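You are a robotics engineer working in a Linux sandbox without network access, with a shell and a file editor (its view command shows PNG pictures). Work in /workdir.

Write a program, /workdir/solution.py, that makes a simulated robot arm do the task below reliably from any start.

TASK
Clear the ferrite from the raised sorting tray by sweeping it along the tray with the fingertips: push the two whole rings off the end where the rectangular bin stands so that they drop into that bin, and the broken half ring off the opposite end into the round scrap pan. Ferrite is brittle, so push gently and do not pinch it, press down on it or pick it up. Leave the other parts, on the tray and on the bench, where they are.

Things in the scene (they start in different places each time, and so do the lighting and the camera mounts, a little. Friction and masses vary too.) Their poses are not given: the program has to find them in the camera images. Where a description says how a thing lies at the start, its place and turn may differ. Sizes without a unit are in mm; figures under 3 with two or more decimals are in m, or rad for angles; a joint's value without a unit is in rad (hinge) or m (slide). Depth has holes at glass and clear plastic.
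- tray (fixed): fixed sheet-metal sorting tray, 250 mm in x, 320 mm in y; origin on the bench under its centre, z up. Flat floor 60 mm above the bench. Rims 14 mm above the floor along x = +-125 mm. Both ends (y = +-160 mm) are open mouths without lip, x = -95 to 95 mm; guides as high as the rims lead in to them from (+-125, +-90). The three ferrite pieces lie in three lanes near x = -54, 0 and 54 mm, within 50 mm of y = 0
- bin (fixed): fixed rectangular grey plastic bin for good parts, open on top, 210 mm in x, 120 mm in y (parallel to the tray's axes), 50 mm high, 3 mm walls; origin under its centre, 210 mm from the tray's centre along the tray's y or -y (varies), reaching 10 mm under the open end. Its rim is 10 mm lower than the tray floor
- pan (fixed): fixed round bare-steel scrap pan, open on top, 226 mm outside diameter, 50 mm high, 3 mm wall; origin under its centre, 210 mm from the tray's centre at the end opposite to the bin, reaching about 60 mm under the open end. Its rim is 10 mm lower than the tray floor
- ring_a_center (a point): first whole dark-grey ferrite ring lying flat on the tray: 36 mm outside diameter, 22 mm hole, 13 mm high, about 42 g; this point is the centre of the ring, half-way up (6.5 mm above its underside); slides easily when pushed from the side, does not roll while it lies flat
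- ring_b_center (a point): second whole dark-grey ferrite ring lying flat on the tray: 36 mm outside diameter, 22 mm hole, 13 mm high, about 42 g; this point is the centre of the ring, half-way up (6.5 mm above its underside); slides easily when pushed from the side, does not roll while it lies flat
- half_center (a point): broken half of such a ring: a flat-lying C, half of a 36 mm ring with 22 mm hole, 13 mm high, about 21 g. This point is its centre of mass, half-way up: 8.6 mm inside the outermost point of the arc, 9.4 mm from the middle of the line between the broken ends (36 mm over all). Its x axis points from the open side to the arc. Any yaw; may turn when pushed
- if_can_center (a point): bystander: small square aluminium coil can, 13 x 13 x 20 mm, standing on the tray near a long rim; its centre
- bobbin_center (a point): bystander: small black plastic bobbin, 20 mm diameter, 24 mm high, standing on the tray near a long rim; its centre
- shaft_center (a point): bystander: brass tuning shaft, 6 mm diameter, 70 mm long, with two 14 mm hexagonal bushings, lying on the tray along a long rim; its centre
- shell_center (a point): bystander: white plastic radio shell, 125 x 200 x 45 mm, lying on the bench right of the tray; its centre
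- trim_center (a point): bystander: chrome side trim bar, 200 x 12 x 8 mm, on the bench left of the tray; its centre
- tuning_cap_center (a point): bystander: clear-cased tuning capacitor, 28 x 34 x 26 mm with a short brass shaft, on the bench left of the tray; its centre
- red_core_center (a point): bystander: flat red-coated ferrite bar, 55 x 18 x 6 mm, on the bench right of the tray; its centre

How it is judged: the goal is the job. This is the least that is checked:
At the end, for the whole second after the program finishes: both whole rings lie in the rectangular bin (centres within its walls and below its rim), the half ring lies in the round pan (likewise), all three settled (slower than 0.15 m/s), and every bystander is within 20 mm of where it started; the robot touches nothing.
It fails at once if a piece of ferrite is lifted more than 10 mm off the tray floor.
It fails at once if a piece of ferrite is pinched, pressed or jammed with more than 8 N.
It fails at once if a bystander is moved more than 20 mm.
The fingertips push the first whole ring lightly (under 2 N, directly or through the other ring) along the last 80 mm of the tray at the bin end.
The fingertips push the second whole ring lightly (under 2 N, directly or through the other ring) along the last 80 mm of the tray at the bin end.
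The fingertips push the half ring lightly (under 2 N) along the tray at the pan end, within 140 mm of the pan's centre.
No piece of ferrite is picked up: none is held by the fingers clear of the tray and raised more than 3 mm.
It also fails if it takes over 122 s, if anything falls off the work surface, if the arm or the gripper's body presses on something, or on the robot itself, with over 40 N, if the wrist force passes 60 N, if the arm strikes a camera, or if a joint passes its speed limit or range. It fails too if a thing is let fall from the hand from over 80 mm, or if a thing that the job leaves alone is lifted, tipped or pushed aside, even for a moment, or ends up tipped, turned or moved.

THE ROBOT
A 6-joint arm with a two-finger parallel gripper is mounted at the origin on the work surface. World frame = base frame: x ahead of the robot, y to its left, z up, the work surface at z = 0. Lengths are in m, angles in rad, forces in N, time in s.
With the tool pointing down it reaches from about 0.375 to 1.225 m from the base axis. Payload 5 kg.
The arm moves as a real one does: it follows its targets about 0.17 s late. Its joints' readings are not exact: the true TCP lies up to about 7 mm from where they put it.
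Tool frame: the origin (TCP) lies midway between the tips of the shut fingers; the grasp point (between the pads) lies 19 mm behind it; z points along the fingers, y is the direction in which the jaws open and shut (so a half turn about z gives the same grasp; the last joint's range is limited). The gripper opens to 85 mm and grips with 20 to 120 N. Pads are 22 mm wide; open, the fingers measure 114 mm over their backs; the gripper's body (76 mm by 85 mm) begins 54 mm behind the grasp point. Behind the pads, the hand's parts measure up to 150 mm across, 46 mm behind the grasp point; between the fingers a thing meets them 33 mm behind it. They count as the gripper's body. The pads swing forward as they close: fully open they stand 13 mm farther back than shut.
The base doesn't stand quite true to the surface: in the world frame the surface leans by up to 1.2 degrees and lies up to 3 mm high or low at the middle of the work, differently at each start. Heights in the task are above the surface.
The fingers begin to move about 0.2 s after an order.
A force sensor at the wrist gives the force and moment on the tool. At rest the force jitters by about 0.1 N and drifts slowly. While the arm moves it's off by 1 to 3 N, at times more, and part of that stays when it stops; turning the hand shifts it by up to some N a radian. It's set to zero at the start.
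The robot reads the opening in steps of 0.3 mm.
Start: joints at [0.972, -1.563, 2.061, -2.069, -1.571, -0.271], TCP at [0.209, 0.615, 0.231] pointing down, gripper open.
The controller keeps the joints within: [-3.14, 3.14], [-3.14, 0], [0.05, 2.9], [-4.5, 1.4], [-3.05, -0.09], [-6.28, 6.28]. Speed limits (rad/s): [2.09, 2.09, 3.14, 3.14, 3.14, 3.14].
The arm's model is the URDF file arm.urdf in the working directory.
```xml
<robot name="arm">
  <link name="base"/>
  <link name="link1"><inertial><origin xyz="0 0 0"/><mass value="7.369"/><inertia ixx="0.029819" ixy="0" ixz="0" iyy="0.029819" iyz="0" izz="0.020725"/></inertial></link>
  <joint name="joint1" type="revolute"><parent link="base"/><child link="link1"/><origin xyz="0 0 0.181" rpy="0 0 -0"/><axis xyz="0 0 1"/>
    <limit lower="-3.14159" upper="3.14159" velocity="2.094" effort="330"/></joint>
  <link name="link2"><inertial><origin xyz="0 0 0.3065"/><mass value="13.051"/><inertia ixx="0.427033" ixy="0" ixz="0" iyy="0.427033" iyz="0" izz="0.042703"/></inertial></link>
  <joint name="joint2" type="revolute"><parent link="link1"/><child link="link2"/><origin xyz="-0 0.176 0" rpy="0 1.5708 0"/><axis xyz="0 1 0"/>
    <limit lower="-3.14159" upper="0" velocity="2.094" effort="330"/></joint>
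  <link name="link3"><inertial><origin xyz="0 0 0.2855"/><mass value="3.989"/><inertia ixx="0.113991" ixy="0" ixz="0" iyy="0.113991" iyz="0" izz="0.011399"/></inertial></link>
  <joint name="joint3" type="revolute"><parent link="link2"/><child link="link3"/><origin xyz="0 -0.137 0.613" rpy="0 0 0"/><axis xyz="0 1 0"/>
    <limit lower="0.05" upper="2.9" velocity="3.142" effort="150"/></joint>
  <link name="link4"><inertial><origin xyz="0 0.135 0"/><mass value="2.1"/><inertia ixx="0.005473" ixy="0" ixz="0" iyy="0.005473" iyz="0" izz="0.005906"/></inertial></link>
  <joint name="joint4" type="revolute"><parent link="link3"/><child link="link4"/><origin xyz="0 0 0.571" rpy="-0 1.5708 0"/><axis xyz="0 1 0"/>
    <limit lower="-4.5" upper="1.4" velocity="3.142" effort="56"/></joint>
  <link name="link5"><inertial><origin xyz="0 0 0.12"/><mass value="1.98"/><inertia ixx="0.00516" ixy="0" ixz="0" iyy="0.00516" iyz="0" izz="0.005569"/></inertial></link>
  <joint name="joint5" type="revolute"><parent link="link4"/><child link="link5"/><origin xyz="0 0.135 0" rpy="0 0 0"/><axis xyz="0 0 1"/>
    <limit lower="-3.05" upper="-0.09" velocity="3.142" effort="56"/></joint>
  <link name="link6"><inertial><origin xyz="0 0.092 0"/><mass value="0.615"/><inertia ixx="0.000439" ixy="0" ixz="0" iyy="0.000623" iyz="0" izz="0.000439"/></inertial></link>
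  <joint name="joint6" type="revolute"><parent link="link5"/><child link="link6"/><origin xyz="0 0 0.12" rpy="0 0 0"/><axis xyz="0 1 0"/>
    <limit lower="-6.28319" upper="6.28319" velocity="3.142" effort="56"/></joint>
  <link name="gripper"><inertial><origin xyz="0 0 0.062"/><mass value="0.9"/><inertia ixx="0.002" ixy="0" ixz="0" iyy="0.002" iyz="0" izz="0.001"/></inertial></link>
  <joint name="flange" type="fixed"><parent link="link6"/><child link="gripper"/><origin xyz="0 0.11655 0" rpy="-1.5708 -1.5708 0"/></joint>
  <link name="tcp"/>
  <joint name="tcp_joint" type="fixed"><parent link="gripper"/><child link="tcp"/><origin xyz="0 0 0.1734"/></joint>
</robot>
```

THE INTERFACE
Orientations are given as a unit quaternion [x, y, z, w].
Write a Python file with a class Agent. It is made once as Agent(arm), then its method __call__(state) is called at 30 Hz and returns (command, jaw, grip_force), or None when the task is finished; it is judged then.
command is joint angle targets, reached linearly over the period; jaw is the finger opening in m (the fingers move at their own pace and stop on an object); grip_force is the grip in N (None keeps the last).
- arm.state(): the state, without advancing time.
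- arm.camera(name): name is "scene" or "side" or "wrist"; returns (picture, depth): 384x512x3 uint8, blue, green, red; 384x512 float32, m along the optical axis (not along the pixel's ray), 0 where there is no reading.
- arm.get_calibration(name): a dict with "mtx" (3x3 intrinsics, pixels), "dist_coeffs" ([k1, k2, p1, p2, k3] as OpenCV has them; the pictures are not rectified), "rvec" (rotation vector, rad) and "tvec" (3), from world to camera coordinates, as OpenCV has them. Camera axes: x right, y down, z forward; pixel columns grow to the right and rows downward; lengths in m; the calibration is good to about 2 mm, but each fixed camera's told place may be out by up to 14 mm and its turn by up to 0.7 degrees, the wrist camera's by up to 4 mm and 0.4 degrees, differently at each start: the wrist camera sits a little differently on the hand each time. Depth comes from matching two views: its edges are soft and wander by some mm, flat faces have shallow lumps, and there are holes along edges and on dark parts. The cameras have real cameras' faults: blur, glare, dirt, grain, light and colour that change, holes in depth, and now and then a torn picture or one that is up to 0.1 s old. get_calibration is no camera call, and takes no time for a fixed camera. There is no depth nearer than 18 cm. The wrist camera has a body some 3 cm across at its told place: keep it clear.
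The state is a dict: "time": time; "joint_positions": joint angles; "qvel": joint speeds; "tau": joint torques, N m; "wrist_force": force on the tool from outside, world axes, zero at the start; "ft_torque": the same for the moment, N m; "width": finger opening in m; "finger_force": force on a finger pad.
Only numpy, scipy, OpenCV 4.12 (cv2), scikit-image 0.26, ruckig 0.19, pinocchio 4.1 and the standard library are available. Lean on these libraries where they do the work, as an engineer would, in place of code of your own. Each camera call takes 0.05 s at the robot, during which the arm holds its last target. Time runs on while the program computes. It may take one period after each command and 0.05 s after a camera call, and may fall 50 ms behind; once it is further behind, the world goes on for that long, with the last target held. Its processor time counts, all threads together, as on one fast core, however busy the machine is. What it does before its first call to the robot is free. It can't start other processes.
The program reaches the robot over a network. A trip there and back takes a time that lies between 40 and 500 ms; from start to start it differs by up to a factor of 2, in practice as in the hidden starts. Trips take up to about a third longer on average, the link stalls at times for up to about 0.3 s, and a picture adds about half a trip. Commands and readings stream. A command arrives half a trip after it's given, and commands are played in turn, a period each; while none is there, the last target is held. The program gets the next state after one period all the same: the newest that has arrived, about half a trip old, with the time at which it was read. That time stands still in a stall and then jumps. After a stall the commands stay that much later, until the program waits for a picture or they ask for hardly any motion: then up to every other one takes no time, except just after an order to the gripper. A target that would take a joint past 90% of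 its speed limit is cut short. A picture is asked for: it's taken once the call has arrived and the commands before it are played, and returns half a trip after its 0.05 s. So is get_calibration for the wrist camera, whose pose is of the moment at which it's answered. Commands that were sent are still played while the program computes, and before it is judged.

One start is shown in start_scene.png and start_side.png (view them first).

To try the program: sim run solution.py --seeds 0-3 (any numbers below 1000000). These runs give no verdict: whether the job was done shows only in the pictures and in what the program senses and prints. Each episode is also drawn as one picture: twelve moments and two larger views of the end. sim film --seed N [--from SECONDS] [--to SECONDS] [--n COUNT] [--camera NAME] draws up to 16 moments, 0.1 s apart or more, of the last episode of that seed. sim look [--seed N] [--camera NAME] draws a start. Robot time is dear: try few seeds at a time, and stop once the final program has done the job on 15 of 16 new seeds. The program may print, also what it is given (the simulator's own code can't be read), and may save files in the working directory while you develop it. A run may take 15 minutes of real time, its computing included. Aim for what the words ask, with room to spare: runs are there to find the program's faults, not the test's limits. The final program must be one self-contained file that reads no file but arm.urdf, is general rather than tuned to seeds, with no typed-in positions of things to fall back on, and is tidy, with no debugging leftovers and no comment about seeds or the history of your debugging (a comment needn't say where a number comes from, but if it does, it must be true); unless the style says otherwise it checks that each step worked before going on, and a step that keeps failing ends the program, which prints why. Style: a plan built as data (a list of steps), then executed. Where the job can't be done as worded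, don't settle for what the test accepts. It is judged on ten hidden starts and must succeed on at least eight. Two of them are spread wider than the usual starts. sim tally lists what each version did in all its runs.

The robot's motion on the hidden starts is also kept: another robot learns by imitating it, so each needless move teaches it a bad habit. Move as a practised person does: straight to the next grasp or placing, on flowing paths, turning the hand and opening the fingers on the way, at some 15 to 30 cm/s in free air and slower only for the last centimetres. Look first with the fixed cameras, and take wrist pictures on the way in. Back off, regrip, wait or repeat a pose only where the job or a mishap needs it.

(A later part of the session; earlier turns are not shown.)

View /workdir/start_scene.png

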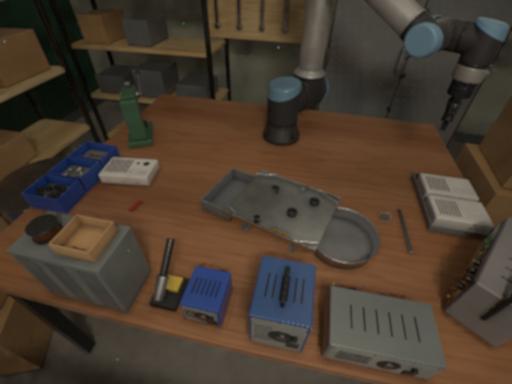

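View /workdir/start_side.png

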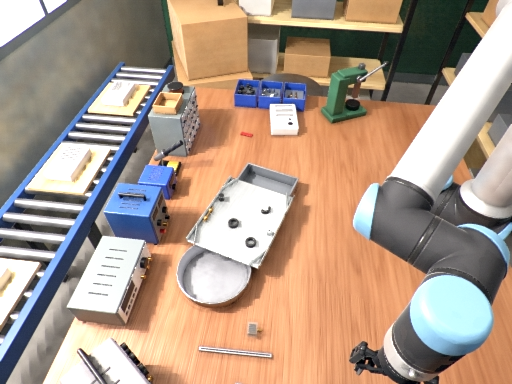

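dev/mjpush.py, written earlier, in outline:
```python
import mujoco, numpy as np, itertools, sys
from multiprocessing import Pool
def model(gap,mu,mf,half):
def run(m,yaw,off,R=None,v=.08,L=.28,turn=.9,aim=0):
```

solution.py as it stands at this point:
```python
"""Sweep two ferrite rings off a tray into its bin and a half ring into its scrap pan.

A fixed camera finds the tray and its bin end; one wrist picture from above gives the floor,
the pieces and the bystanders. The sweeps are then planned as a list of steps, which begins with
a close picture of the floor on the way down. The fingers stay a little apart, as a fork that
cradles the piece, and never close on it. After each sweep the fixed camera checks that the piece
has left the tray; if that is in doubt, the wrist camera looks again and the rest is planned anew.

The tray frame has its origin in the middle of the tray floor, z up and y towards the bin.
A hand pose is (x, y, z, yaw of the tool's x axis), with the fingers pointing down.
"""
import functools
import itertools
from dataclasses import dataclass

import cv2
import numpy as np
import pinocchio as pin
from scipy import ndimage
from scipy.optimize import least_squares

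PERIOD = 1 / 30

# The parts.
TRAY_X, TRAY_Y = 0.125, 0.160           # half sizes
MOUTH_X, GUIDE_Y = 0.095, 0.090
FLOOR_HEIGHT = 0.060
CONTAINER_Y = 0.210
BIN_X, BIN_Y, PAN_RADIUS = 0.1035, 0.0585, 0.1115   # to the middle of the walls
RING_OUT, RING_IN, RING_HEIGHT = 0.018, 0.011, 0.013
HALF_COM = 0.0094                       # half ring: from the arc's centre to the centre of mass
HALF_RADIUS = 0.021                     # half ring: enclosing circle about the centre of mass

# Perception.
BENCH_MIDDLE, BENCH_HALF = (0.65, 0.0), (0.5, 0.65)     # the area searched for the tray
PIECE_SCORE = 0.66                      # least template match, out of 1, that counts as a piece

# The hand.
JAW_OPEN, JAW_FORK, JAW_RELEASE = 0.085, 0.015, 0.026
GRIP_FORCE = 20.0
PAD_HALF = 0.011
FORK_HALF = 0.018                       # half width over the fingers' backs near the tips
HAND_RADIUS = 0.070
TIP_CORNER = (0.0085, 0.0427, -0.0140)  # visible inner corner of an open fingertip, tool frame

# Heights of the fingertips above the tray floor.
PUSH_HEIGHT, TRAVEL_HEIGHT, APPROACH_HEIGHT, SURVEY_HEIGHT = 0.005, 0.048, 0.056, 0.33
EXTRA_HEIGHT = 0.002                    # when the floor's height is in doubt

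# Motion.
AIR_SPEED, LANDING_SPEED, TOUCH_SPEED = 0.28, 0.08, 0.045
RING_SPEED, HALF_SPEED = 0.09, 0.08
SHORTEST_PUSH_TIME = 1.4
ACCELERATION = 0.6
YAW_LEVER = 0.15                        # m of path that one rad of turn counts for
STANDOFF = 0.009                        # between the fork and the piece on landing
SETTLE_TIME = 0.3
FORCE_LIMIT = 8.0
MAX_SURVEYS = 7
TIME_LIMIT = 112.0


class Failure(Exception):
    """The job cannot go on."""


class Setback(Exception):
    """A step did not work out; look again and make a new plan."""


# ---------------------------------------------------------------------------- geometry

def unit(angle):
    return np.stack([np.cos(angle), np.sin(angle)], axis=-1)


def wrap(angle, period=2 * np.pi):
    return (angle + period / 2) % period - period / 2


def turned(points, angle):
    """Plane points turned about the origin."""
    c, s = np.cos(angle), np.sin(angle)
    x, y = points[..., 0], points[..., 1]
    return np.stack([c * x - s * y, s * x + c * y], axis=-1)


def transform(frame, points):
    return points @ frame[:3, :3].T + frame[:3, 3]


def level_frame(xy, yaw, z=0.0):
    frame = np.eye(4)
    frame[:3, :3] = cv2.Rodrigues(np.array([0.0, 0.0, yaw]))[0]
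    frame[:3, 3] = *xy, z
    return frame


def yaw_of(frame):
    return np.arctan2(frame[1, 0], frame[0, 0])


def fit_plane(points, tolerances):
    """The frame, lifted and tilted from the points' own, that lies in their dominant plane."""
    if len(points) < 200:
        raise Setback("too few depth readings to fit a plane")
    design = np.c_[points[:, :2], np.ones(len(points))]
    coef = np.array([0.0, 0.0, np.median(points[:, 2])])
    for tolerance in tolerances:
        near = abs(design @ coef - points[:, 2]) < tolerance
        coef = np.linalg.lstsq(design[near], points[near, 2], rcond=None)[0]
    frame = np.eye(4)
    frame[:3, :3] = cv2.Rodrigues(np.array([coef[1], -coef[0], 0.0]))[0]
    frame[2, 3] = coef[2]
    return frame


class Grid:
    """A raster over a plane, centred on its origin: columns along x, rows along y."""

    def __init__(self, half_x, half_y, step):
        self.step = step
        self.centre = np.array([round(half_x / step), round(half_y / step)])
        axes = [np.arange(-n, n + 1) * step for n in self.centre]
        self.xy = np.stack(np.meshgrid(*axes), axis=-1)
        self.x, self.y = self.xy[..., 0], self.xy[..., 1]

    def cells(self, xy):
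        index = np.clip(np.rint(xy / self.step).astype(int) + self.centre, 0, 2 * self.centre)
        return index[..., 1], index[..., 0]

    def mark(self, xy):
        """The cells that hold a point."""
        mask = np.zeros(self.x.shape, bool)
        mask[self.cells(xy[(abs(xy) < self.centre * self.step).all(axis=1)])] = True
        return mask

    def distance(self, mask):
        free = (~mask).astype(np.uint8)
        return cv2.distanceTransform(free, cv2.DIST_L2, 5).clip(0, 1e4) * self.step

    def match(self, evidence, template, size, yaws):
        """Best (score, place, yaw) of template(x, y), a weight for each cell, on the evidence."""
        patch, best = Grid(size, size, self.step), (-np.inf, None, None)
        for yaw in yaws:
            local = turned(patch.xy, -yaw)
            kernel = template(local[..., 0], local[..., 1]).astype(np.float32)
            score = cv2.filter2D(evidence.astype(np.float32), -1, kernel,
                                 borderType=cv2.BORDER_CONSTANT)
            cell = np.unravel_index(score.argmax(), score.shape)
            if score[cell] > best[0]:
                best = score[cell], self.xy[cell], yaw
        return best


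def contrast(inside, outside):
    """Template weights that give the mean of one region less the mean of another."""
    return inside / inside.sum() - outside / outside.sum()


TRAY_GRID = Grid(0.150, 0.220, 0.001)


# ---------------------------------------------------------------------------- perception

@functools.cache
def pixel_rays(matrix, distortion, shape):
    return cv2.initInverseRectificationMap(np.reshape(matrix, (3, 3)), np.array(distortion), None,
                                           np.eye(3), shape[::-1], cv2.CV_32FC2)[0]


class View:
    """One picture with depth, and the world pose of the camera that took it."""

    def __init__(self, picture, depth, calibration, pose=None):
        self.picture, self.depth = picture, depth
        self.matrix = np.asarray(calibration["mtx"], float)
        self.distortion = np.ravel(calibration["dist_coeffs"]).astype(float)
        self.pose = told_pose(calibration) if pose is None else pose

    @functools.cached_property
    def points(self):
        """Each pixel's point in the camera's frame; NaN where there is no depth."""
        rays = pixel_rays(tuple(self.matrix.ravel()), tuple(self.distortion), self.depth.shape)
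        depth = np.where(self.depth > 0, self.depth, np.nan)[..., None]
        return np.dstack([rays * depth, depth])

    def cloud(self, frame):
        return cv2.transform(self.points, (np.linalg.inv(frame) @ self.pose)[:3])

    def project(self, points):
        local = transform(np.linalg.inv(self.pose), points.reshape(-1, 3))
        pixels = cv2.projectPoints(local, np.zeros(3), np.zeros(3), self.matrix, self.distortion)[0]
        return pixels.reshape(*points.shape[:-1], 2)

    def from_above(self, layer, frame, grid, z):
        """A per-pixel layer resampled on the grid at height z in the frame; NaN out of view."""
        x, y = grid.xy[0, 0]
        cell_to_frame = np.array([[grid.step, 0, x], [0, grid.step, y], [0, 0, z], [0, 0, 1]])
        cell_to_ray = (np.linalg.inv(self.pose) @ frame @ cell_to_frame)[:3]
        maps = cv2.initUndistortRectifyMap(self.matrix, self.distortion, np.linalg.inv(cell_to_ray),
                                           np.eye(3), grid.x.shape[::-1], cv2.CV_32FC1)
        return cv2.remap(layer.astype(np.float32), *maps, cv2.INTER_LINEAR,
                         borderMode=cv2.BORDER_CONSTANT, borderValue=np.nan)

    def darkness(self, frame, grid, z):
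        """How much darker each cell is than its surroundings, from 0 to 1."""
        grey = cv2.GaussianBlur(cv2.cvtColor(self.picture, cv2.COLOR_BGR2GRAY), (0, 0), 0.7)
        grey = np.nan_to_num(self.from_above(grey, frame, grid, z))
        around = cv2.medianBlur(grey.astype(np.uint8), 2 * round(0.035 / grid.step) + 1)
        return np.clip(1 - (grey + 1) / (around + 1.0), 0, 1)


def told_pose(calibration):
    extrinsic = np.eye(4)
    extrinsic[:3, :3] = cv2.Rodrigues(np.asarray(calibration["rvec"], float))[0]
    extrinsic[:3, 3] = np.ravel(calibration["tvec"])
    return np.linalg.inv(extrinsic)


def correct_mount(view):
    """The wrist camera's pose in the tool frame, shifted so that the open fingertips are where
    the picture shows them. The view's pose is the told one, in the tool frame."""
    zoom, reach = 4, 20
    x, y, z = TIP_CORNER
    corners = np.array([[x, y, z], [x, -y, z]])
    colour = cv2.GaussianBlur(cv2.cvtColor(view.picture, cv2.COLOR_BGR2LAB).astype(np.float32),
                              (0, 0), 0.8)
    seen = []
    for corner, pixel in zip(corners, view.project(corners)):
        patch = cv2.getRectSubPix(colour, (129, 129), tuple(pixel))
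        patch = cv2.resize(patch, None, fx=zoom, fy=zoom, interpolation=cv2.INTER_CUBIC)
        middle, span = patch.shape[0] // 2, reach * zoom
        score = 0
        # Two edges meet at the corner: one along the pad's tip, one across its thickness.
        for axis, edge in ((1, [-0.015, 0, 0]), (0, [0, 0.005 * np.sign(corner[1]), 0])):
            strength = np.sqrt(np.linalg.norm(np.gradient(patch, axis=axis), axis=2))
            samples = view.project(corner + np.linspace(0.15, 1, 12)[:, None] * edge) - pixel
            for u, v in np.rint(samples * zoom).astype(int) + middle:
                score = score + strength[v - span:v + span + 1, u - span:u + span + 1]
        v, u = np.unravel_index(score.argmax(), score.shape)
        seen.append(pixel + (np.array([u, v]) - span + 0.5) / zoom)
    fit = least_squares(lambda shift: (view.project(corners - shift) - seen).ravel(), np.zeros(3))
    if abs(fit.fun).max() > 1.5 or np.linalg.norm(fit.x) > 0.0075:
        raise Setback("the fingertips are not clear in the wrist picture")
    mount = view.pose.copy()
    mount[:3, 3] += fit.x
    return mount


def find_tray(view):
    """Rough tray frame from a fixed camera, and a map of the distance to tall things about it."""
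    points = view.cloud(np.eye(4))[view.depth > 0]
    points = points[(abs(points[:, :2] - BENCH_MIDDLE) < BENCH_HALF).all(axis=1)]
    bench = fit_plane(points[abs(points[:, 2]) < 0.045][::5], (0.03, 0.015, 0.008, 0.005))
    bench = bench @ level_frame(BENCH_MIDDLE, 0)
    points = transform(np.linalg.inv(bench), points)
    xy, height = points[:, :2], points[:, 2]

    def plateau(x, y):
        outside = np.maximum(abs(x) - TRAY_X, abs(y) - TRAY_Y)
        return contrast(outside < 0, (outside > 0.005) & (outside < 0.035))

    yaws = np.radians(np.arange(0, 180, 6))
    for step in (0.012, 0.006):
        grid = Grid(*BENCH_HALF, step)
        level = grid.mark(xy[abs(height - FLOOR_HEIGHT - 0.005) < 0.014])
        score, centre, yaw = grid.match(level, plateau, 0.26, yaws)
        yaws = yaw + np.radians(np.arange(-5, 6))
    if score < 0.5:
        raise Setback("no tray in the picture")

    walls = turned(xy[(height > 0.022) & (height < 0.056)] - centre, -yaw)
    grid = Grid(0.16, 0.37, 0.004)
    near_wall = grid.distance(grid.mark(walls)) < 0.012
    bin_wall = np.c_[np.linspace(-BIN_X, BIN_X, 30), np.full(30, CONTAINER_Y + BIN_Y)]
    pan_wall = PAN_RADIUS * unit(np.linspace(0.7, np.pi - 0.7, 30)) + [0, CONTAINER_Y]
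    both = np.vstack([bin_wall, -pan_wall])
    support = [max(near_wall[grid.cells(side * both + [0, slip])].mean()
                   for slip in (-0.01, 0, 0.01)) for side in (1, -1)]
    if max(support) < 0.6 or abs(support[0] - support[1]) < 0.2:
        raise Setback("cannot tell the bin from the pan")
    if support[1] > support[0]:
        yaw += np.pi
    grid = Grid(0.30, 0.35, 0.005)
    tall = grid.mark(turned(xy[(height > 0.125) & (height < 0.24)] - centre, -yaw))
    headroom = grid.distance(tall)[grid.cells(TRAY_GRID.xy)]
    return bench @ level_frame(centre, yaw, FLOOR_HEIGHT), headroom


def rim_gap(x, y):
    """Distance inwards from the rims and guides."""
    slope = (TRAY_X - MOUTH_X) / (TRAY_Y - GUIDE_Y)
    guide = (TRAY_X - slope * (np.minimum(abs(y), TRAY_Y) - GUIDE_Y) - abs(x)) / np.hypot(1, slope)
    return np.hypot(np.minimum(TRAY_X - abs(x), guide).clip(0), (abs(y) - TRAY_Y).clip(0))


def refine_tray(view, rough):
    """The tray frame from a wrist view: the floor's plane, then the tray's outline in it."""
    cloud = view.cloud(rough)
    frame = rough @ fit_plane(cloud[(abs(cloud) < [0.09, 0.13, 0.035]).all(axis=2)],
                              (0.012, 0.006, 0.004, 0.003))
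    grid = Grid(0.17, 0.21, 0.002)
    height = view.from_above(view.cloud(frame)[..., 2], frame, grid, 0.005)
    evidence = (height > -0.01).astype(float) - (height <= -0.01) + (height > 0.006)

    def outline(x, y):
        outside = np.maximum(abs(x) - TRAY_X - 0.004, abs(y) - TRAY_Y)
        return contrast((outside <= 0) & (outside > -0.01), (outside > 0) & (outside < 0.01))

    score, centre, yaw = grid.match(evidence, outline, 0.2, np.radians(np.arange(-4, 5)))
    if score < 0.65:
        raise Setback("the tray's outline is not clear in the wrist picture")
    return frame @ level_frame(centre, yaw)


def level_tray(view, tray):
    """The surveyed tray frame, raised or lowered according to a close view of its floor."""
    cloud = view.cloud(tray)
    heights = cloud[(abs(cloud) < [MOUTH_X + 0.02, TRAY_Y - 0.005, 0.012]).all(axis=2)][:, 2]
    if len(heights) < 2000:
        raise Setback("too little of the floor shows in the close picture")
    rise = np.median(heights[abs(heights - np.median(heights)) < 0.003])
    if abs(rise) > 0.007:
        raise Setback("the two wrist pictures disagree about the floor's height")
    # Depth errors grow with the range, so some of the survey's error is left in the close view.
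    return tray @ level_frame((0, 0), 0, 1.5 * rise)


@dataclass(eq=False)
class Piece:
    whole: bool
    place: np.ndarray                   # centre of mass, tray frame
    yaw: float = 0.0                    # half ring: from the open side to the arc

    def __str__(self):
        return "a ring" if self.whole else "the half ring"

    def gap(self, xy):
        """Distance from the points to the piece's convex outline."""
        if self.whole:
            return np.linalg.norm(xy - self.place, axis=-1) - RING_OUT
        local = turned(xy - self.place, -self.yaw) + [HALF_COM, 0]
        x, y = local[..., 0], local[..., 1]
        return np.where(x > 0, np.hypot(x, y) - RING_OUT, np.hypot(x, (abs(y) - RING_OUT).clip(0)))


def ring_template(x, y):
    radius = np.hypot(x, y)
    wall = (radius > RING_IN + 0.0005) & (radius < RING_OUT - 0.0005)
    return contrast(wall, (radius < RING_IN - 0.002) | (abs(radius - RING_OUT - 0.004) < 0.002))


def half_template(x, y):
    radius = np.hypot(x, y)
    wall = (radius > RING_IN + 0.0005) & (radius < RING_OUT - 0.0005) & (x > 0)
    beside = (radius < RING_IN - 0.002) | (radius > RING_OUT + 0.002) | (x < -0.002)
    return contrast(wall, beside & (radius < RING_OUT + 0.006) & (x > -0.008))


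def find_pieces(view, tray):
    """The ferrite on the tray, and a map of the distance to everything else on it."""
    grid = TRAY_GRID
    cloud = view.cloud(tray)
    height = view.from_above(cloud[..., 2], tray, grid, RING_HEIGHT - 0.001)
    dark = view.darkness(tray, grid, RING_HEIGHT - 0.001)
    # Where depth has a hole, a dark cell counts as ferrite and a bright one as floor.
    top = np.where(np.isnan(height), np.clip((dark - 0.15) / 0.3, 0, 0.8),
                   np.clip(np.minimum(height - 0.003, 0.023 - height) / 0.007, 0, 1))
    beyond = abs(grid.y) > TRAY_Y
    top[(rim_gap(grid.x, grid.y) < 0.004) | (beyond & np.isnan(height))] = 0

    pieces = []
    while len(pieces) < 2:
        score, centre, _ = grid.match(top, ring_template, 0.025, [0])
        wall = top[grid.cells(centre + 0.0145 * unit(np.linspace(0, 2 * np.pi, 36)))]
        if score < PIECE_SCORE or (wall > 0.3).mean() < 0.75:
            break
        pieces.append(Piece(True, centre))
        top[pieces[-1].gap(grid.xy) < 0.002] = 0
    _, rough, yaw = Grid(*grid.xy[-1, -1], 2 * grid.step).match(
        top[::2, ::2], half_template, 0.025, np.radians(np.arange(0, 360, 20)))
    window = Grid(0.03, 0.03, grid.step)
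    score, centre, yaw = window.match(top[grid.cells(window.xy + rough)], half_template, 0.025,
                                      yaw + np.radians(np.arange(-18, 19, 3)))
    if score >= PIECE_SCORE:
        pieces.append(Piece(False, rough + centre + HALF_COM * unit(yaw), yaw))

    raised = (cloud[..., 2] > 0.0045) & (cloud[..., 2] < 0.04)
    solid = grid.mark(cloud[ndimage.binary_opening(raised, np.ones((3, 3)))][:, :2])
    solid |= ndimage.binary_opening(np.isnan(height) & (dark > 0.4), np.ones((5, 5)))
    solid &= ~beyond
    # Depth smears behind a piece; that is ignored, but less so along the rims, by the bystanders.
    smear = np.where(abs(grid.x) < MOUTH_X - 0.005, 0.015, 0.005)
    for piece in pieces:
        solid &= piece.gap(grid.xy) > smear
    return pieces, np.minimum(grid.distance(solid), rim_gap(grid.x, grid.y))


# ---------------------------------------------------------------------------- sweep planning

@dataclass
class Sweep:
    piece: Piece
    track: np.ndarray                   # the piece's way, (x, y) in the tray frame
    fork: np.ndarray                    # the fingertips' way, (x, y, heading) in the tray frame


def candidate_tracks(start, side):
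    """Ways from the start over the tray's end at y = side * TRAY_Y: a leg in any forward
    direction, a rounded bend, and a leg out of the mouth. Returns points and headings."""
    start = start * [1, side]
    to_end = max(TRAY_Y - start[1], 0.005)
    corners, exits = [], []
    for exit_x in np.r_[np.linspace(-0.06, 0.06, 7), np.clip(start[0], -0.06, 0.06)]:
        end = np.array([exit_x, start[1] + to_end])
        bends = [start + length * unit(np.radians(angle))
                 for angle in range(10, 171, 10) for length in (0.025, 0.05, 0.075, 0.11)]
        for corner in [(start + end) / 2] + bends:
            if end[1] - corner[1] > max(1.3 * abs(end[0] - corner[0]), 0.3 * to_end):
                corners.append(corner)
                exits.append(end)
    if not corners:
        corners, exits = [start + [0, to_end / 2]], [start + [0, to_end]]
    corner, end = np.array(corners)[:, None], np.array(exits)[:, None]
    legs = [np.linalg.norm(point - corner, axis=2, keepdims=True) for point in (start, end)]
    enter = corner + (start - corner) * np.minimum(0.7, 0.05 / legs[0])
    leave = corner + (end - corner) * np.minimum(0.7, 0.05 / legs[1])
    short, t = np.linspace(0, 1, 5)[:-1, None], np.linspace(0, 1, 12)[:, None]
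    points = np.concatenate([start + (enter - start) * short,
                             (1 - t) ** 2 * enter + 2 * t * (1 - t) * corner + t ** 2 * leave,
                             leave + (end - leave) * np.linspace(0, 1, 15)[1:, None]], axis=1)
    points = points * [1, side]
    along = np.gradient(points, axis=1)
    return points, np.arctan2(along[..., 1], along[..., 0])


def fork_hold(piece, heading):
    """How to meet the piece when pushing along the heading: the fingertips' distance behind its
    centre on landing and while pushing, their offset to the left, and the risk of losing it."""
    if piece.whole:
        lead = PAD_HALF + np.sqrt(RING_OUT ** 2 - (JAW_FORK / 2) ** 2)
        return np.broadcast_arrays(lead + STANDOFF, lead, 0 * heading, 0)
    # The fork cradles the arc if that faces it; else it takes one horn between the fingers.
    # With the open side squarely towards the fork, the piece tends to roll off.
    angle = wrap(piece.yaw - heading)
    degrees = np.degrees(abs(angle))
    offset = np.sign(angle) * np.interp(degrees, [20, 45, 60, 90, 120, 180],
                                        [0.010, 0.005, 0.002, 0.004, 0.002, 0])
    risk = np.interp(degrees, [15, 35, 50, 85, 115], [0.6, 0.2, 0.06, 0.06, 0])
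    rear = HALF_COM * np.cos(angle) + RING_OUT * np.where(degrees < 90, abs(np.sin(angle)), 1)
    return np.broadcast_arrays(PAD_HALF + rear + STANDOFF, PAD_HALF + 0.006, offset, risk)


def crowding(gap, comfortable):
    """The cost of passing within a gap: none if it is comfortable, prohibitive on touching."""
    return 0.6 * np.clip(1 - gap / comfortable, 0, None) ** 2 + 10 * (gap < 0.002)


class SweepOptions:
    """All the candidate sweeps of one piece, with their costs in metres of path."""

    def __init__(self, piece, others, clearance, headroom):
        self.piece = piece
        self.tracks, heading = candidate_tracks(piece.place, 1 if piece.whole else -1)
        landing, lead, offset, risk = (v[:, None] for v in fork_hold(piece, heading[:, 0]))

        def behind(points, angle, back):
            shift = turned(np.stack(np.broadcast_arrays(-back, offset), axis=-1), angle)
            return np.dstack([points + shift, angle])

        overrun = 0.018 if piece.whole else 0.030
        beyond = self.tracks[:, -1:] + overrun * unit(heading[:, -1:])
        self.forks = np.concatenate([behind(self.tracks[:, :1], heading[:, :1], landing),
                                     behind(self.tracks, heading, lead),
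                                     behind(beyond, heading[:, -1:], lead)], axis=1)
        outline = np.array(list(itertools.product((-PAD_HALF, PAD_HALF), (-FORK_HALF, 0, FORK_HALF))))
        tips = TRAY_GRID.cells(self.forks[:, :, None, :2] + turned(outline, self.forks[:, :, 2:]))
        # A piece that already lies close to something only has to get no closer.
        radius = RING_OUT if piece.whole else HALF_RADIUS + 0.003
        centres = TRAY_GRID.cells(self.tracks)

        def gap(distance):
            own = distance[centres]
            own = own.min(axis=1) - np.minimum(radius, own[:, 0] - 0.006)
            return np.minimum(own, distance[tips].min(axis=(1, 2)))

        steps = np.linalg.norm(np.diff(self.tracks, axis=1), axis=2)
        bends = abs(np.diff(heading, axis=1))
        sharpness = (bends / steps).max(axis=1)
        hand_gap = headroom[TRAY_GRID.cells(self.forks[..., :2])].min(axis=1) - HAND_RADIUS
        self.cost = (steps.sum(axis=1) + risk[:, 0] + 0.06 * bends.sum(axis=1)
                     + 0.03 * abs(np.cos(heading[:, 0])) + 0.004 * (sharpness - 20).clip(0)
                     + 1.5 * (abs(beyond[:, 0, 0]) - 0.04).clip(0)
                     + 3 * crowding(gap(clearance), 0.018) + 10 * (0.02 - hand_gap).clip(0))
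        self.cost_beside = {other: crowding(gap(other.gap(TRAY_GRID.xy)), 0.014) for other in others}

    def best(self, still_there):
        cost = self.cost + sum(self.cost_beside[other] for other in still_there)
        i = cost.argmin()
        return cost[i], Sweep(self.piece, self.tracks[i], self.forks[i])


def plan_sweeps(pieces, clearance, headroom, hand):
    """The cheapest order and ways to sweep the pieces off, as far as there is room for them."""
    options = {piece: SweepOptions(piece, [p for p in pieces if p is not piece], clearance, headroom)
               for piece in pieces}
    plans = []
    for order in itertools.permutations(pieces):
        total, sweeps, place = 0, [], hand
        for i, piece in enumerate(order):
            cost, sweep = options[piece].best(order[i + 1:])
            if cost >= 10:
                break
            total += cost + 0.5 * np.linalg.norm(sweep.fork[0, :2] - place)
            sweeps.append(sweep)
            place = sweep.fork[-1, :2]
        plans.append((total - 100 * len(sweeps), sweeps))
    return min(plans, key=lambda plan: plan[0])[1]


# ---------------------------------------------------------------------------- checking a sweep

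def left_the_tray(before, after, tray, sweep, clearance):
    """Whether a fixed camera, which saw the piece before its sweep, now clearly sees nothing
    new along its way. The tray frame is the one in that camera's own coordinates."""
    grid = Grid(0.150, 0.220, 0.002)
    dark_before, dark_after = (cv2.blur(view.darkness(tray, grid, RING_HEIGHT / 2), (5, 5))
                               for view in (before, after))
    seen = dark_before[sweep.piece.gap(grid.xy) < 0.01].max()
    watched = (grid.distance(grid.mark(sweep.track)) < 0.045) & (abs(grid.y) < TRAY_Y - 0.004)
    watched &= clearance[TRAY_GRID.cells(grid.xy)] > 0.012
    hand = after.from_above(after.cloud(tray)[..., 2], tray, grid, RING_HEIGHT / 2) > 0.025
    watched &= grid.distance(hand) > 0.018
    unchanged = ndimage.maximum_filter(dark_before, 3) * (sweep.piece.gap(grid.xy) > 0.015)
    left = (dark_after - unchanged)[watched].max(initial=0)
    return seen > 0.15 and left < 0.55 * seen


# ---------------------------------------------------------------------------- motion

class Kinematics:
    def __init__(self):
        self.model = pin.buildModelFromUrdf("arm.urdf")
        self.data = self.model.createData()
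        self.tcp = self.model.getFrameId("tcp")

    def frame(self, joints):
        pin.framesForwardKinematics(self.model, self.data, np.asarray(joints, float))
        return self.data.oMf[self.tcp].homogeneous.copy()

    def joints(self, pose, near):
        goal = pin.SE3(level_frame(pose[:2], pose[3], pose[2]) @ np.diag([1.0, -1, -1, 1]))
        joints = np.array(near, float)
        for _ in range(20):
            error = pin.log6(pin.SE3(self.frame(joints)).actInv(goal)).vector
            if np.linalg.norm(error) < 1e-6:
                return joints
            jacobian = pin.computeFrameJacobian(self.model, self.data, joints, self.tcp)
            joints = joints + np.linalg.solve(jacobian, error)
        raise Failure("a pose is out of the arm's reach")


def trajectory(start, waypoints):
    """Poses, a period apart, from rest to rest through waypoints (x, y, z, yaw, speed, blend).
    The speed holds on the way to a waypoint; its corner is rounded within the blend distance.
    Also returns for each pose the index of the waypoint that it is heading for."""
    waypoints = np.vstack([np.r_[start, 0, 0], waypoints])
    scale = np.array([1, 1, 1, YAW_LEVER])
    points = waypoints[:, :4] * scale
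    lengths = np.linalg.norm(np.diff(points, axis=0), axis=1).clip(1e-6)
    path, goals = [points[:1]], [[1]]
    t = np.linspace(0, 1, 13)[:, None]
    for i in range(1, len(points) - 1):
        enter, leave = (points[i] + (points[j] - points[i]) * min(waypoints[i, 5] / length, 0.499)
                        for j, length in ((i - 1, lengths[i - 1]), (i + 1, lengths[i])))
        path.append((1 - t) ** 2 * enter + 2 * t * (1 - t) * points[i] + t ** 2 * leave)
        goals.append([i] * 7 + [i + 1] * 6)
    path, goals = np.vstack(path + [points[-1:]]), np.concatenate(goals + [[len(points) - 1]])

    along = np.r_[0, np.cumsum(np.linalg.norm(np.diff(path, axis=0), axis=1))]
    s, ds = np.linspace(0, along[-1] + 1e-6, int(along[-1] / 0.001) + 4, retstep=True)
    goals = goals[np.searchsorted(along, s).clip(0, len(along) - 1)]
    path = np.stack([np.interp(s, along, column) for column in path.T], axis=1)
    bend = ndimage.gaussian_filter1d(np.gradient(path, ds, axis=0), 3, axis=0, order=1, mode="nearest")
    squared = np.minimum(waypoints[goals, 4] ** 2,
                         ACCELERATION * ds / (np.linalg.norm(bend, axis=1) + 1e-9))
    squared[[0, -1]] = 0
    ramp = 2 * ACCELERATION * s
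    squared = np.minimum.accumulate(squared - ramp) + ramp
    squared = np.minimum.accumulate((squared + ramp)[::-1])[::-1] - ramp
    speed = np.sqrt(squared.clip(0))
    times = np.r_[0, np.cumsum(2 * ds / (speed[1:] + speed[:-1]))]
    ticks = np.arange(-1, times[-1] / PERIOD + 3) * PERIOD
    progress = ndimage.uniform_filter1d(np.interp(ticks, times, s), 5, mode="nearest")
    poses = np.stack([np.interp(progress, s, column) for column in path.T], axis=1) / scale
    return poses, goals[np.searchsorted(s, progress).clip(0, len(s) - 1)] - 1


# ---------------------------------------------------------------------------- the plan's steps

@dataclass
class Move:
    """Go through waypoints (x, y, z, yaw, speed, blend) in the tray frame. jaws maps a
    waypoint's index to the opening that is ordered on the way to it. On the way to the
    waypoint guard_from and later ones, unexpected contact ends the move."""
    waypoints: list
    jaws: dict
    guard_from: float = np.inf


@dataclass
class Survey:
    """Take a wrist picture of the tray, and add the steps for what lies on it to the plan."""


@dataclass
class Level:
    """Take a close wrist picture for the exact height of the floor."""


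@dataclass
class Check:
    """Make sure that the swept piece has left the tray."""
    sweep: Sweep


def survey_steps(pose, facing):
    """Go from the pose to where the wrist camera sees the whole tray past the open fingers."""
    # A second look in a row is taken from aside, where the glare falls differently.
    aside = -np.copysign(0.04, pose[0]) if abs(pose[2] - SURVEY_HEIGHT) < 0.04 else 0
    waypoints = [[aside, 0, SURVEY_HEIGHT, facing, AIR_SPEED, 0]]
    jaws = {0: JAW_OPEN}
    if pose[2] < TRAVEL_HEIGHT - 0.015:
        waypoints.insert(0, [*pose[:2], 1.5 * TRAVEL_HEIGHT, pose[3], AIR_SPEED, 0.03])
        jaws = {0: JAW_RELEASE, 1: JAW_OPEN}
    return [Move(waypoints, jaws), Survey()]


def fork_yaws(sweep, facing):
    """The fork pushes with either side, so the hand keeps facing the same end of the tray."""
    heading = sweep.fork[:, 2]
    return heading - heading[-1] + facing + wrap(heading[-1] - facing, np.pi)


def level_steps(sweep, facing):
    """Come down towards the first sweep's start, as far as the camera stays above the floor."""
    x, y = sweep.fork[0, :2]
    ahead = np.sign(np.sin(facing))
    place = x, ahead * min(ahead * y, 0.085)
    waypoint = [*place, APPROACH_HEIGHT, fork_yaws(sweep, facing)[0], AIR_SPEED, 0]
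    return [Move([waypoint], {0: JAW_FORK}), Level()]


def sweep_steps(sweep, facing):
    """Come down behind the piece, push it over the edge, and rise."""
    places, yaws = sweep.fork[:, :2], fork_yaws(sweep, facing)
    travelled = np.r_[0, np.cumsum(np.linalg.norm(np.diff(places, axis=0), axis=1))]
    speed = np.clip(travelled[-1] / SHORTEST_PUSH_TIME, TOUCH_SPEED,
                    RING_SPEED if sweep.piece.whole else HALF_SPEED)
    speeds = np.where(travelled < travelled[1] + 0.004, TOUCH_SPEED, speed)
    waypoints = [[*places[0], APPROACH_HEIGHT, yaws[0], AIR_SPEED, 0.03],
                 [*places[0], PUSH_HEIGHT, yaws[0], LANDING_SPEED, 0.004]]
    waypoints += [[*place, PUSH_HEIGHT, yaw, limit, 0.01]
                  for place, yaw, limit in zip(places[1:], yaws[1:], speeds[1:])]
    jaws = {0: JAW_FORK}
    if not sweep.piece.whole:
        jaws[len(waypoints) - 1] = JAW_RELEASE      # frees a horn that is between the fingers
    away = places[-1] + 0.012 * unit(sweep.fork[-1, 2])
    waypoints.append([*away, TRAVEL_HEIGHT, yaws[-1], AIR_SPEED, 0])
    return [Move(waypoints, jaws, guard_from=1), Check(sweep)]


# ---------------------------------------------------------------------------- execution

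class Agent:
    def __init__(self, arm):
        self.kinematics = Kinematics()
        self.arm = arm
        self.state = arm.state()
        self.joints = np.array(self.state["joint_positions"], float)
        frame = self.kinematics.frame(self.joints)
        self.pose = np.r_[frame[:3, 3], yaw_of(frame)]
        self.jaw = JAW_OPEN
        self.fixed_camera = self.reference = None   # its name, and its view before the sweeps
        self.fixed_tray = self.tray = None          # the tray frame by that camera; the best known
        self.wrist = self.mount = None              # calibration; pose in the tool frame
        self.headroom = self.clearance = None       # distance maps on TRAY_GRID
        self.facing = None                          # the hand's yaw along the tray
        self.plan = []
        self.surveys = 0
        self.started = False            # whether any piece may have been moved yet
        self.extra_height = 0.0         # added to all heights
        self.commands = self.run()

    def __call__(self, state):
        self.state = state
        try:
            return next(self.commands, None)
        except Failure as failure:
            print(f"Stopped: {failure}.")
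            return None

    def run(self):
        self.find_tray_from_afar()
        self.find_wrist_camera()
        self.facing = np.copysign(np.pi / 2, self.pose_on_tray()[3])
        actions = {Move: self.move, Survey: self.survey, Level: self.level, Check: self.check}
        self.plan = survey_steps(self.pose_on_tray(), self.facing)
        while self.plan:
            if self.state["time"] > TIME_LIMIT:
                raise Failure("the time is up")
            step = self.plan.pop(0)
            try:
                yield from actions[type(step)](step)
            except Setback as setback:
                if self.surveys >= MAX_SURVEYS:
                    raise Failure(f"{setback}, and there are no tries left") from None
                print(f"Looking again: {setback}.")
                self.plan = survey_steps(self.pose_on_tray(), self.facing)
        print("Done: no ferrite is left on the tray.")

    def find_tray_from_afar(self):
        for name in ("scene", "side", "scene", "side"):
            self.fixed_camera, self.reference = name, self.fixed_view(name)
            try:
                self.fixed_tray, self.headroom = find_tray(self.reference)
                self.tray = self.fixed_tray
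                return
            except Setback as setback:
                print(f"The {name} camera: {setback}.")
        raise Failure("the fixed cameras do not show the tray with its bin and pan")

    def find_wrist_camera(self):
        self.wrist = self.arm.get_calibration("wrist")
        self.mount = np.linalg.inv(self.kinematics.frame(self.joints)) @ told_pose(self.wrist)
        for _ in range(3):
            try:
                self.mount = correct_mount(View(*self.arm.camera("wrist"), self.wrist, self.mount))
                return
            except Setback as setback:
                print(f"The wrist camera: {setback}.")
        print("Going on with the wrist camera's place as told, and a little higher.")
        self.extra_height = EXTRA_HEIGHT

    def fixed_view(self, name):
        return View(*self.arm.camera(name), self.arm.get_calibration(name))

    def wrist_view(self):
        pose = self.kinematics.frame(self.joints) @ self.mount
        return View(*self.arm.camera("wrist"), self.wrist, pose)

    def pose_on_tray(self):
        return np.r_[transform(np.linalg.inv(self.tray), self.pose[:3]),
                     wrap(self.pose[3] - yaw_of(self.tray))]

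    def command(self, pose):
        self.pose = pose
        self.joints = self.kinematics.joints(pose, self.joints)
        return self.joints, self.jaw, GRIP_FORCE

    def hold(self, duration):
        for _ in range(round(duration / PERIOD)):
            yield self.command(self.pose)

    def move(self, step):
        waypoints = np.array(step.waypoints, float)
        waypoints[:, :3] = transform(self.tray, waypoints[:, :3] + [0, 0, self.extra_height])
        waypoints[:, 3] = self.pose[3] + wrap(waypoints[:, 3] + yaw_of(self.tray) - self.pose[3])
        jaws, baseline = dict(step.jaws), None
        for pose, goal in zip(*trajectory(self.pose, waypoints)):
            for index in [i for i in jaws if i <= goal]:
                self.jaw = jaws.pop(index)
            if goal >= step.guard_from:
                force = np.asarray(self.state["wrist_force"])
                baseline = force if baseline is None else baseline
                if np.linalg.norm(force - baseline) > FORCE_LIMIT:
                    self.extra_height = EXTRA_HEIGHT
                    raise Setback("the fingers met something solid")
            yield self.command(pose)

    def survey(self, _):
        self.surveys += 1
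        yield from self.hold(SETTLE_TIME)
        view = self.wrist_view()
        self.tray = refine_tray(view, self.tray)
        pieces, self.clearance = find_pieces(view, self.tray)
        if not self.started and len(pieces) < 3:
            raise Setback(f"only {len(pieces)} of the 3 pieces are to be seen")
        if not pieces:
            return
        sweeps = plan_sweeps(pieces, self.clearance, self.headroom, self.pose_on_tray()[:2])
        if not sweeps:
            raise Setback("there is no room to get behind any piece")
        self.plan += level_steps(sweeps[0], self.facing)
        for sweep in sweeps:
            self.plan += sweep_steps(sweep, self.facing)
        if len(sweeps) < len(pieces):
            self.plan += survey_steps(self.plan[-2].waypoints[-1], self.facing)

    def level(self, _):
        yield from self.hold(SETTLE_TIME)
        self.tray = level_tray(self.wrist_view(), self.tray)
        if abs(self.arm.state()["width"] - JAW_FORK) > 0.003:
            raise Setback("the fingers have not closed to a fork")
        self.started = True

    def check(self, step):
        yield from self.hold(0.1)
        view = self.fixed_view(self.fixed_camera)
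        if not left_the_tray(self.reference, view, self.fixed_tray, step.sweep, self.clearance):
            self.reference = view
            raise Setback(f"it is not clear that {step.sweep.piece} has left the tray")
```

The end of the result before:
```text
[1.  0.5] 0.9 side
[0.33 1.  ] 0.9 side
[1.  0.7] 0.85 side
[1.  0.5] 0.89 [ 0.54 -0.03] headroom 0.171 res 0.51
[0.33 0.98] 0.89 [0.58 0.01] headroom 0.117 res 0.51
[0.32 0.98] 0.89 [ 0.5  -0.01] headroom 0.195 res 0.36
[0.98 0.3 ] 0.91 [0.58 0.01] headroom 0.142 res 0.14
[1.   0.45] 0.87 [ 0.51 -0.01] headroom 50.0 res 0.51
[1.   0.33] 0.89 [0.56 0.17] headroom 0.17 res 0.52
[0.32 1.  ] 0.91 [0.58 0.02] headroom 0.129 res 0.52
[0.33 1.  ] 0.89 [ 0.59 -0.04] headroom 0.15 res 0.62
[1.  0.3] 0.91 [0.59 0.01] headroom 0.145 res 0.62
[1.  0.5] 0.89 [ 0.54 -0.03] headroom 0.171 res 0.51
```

```bash
cd /workdir; python3 - <<'E'
s=open('solution.py').read()
a=s.index("        self.tracks, heading = candidate_tracks"); b=s.index("        # A piece that already lies close")
s=s[:a]+'''        side = 1 if piece.whole else -1
        tracks, heading = candidate_tracks(piece.place, side)
        # Near a rim there may be room only if the fork stands askew, away from the rim.
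        skews = [0] if abs(piece.place[0]) < 0.055 else [0, -side * np.sign(piece.place[0]) * SKEW]
        skew = np.repeat(skews, len(tracks))
        self.tracks, heading = np.vstack([tracks] * len(skews)), np.vstack([heading] * len(skews))
        yaw = heading + skew[:, None]
        landing, lead, offset, risk = (v[:, None] for v in fork_hold(piece, yaw[:, 0]))

        def behind(points, angle, back):
            shift = turned(np.stack(np.broadcast_arrays(-back, offset), axis=-1), angle)
            return np.dstack([points + shift, angle])

        overrun = 0.018 if piece.whole else 0.030
        beyond = self.tracks[:, -1:] + overrun * unit(heading[:, -1:])
        self.forks = np.concatenate([behind(self.tracks[:, :1], yaw[:, :1], landing),
                                     behind(self.tracks, yaw, lead),
                                     behind(beyond, yaw[:, -1:], lead)], axis=1)
        outline = np.array([(x, y) for x in (-PAD_HALF, PAD_HALF) for y in (-FORK_HALF, 0, FORK_HALF)])
        tips = TRAY_GRID.cells(self.forks[:, :, None, :2] + turned(outline, self.forks[:, :, 2:]))
'''+s[b:]
s=s.replace("risk[:, 0] + 0.06 * bends.sum(axis=1)","risk[:, 0] + 0.06 * bends.sum(axis=1) + abs(skew)")
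s=s.replace("SETTLE_TIME = 0.3\n","SKEW = np.radians(17)                   # off the push direction, at which the fork still cradles\nSETTLE_TIME = 0.3\n")
s=s.replace("(x, y, heading) in the tray frame","(x, y, yaw) in the tray frame")
s=s.replace("""    bend = ndimage.gaussian_filter1d(np.gradient(path, ds, axis=0), 3, axis=0, order=1, mode="nearest")
""","""    tangent = np.gradient(path, ds, axis=0)
    bend = ndimage.gaussian_filter1d(tangent, 3, axis=0, order=1, mode="nearest")
""").replace("""        outline = np.array([(x, y) for x in (-PAD_HALF, PAD_HALF) for y in (-FORK_HALF, 0, FORK_HALF)])
""","""        outline = np.array(list(itertools.product((-1, 1), (-1, 0, 1)))) * [PAD_HALF, FORK_HALF]
""")
open('solution.py','w').write(s)
E
cd dev; python3 plantest.py 1 0.055; python3 plantest.py 0 0.05
cat > mjskew.py <<'E'
from mjpush import *
def run3(m,yaw,off,sk):
    d=mujoco.MjData(m); d.qpos[3:7]=[np.cos(yaw/2),0,0,np.sin(yaw/2)]; d.qpos[7:9]=[-.034,off]
    for i in range(330):
        a=sk if d.qpos[7]>-.025 else 0
        d.qvel[6:9]=.08*np.cos(a),.08*np.sin(a),0; mujoco.mj_step(m,d,5)
    r=d.qpos[:2]-d.qpos[7:9]; return r[0]>-.012 and np.hypot(*r)<.032
def job(a):
    half,mu,sk=a; m=model(.015,mu,.35,half); o=[]
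    for y in ((45,60,90,120,150,180) if half else (0,)):
        off=np.interp(y,[20,45,60,90,120,180],[.01,.005,.002,.004,.002,0]) if half else 0
        o.append(sum(int(run3(m,np.radians(y),off+e,np.radians(sk))) for e in(-.003,0,.003)))
    return a,o
with Pool(4) as p:
    for r in p.map(job,[(h,mu,sk) for h in(0,1) for mu in(.4,1) for sk in(-17,0,17)]): print(r)
E
python3 mjskew.py
```

```text
incomplete 2
[[  7.    5.4   0.    0. ]
 [  8.3   9.3  30.9   0. ]
 [ 11.5  12.4  47.8   0. ]
 [ 13.   13.4  50.1   0. ]
 [ 14.3  15.2  58.8   1.7]
 [ 19.7  18.1 108.4  17.2]
 [ 30.6  45.  159.7  55.2]
 [ 49.9  89.9 179.6  82.6]]
incomplete 0
[[  5.    7.7   2.2   0. ]
 [  8.   11.1   4.3   0. ]
 [ 11.1  12.9  32.2   0. ]
 [ 12.4  13.2  43.3   0. ]
 [ 14.2  14.9  51.3   5.2]
 [ 20.   17.5  96.7  18.1]
 [ 30.6  34.1 161.1  50.4]
 [ 44.   80.3 178.7  86. ]]
((0, 0.4, -17), [2])
((0, 0.4, 0), [3])
((0, 0.4, 17), [2])
((0, 1, -17), [2])
((0, 1, 0), [3])
((0, 1, 17), [3])
((1, 0.4, -17), [3, 3, 1, 2, 3, 2])
((1, 0.4, 0), [3, 3, 3, 3, 3, 3])
((1, 0.4, 17), [3, 3, 0, 1, 2, 3])
((1, 1, -17), [3, 3, 0, 1, 3, 3])
((1, 1, 0), [3, 3, 3, 3, 3, 3])
((1, 1, 17), [2, 3, 3, 3, 2, 3])
```

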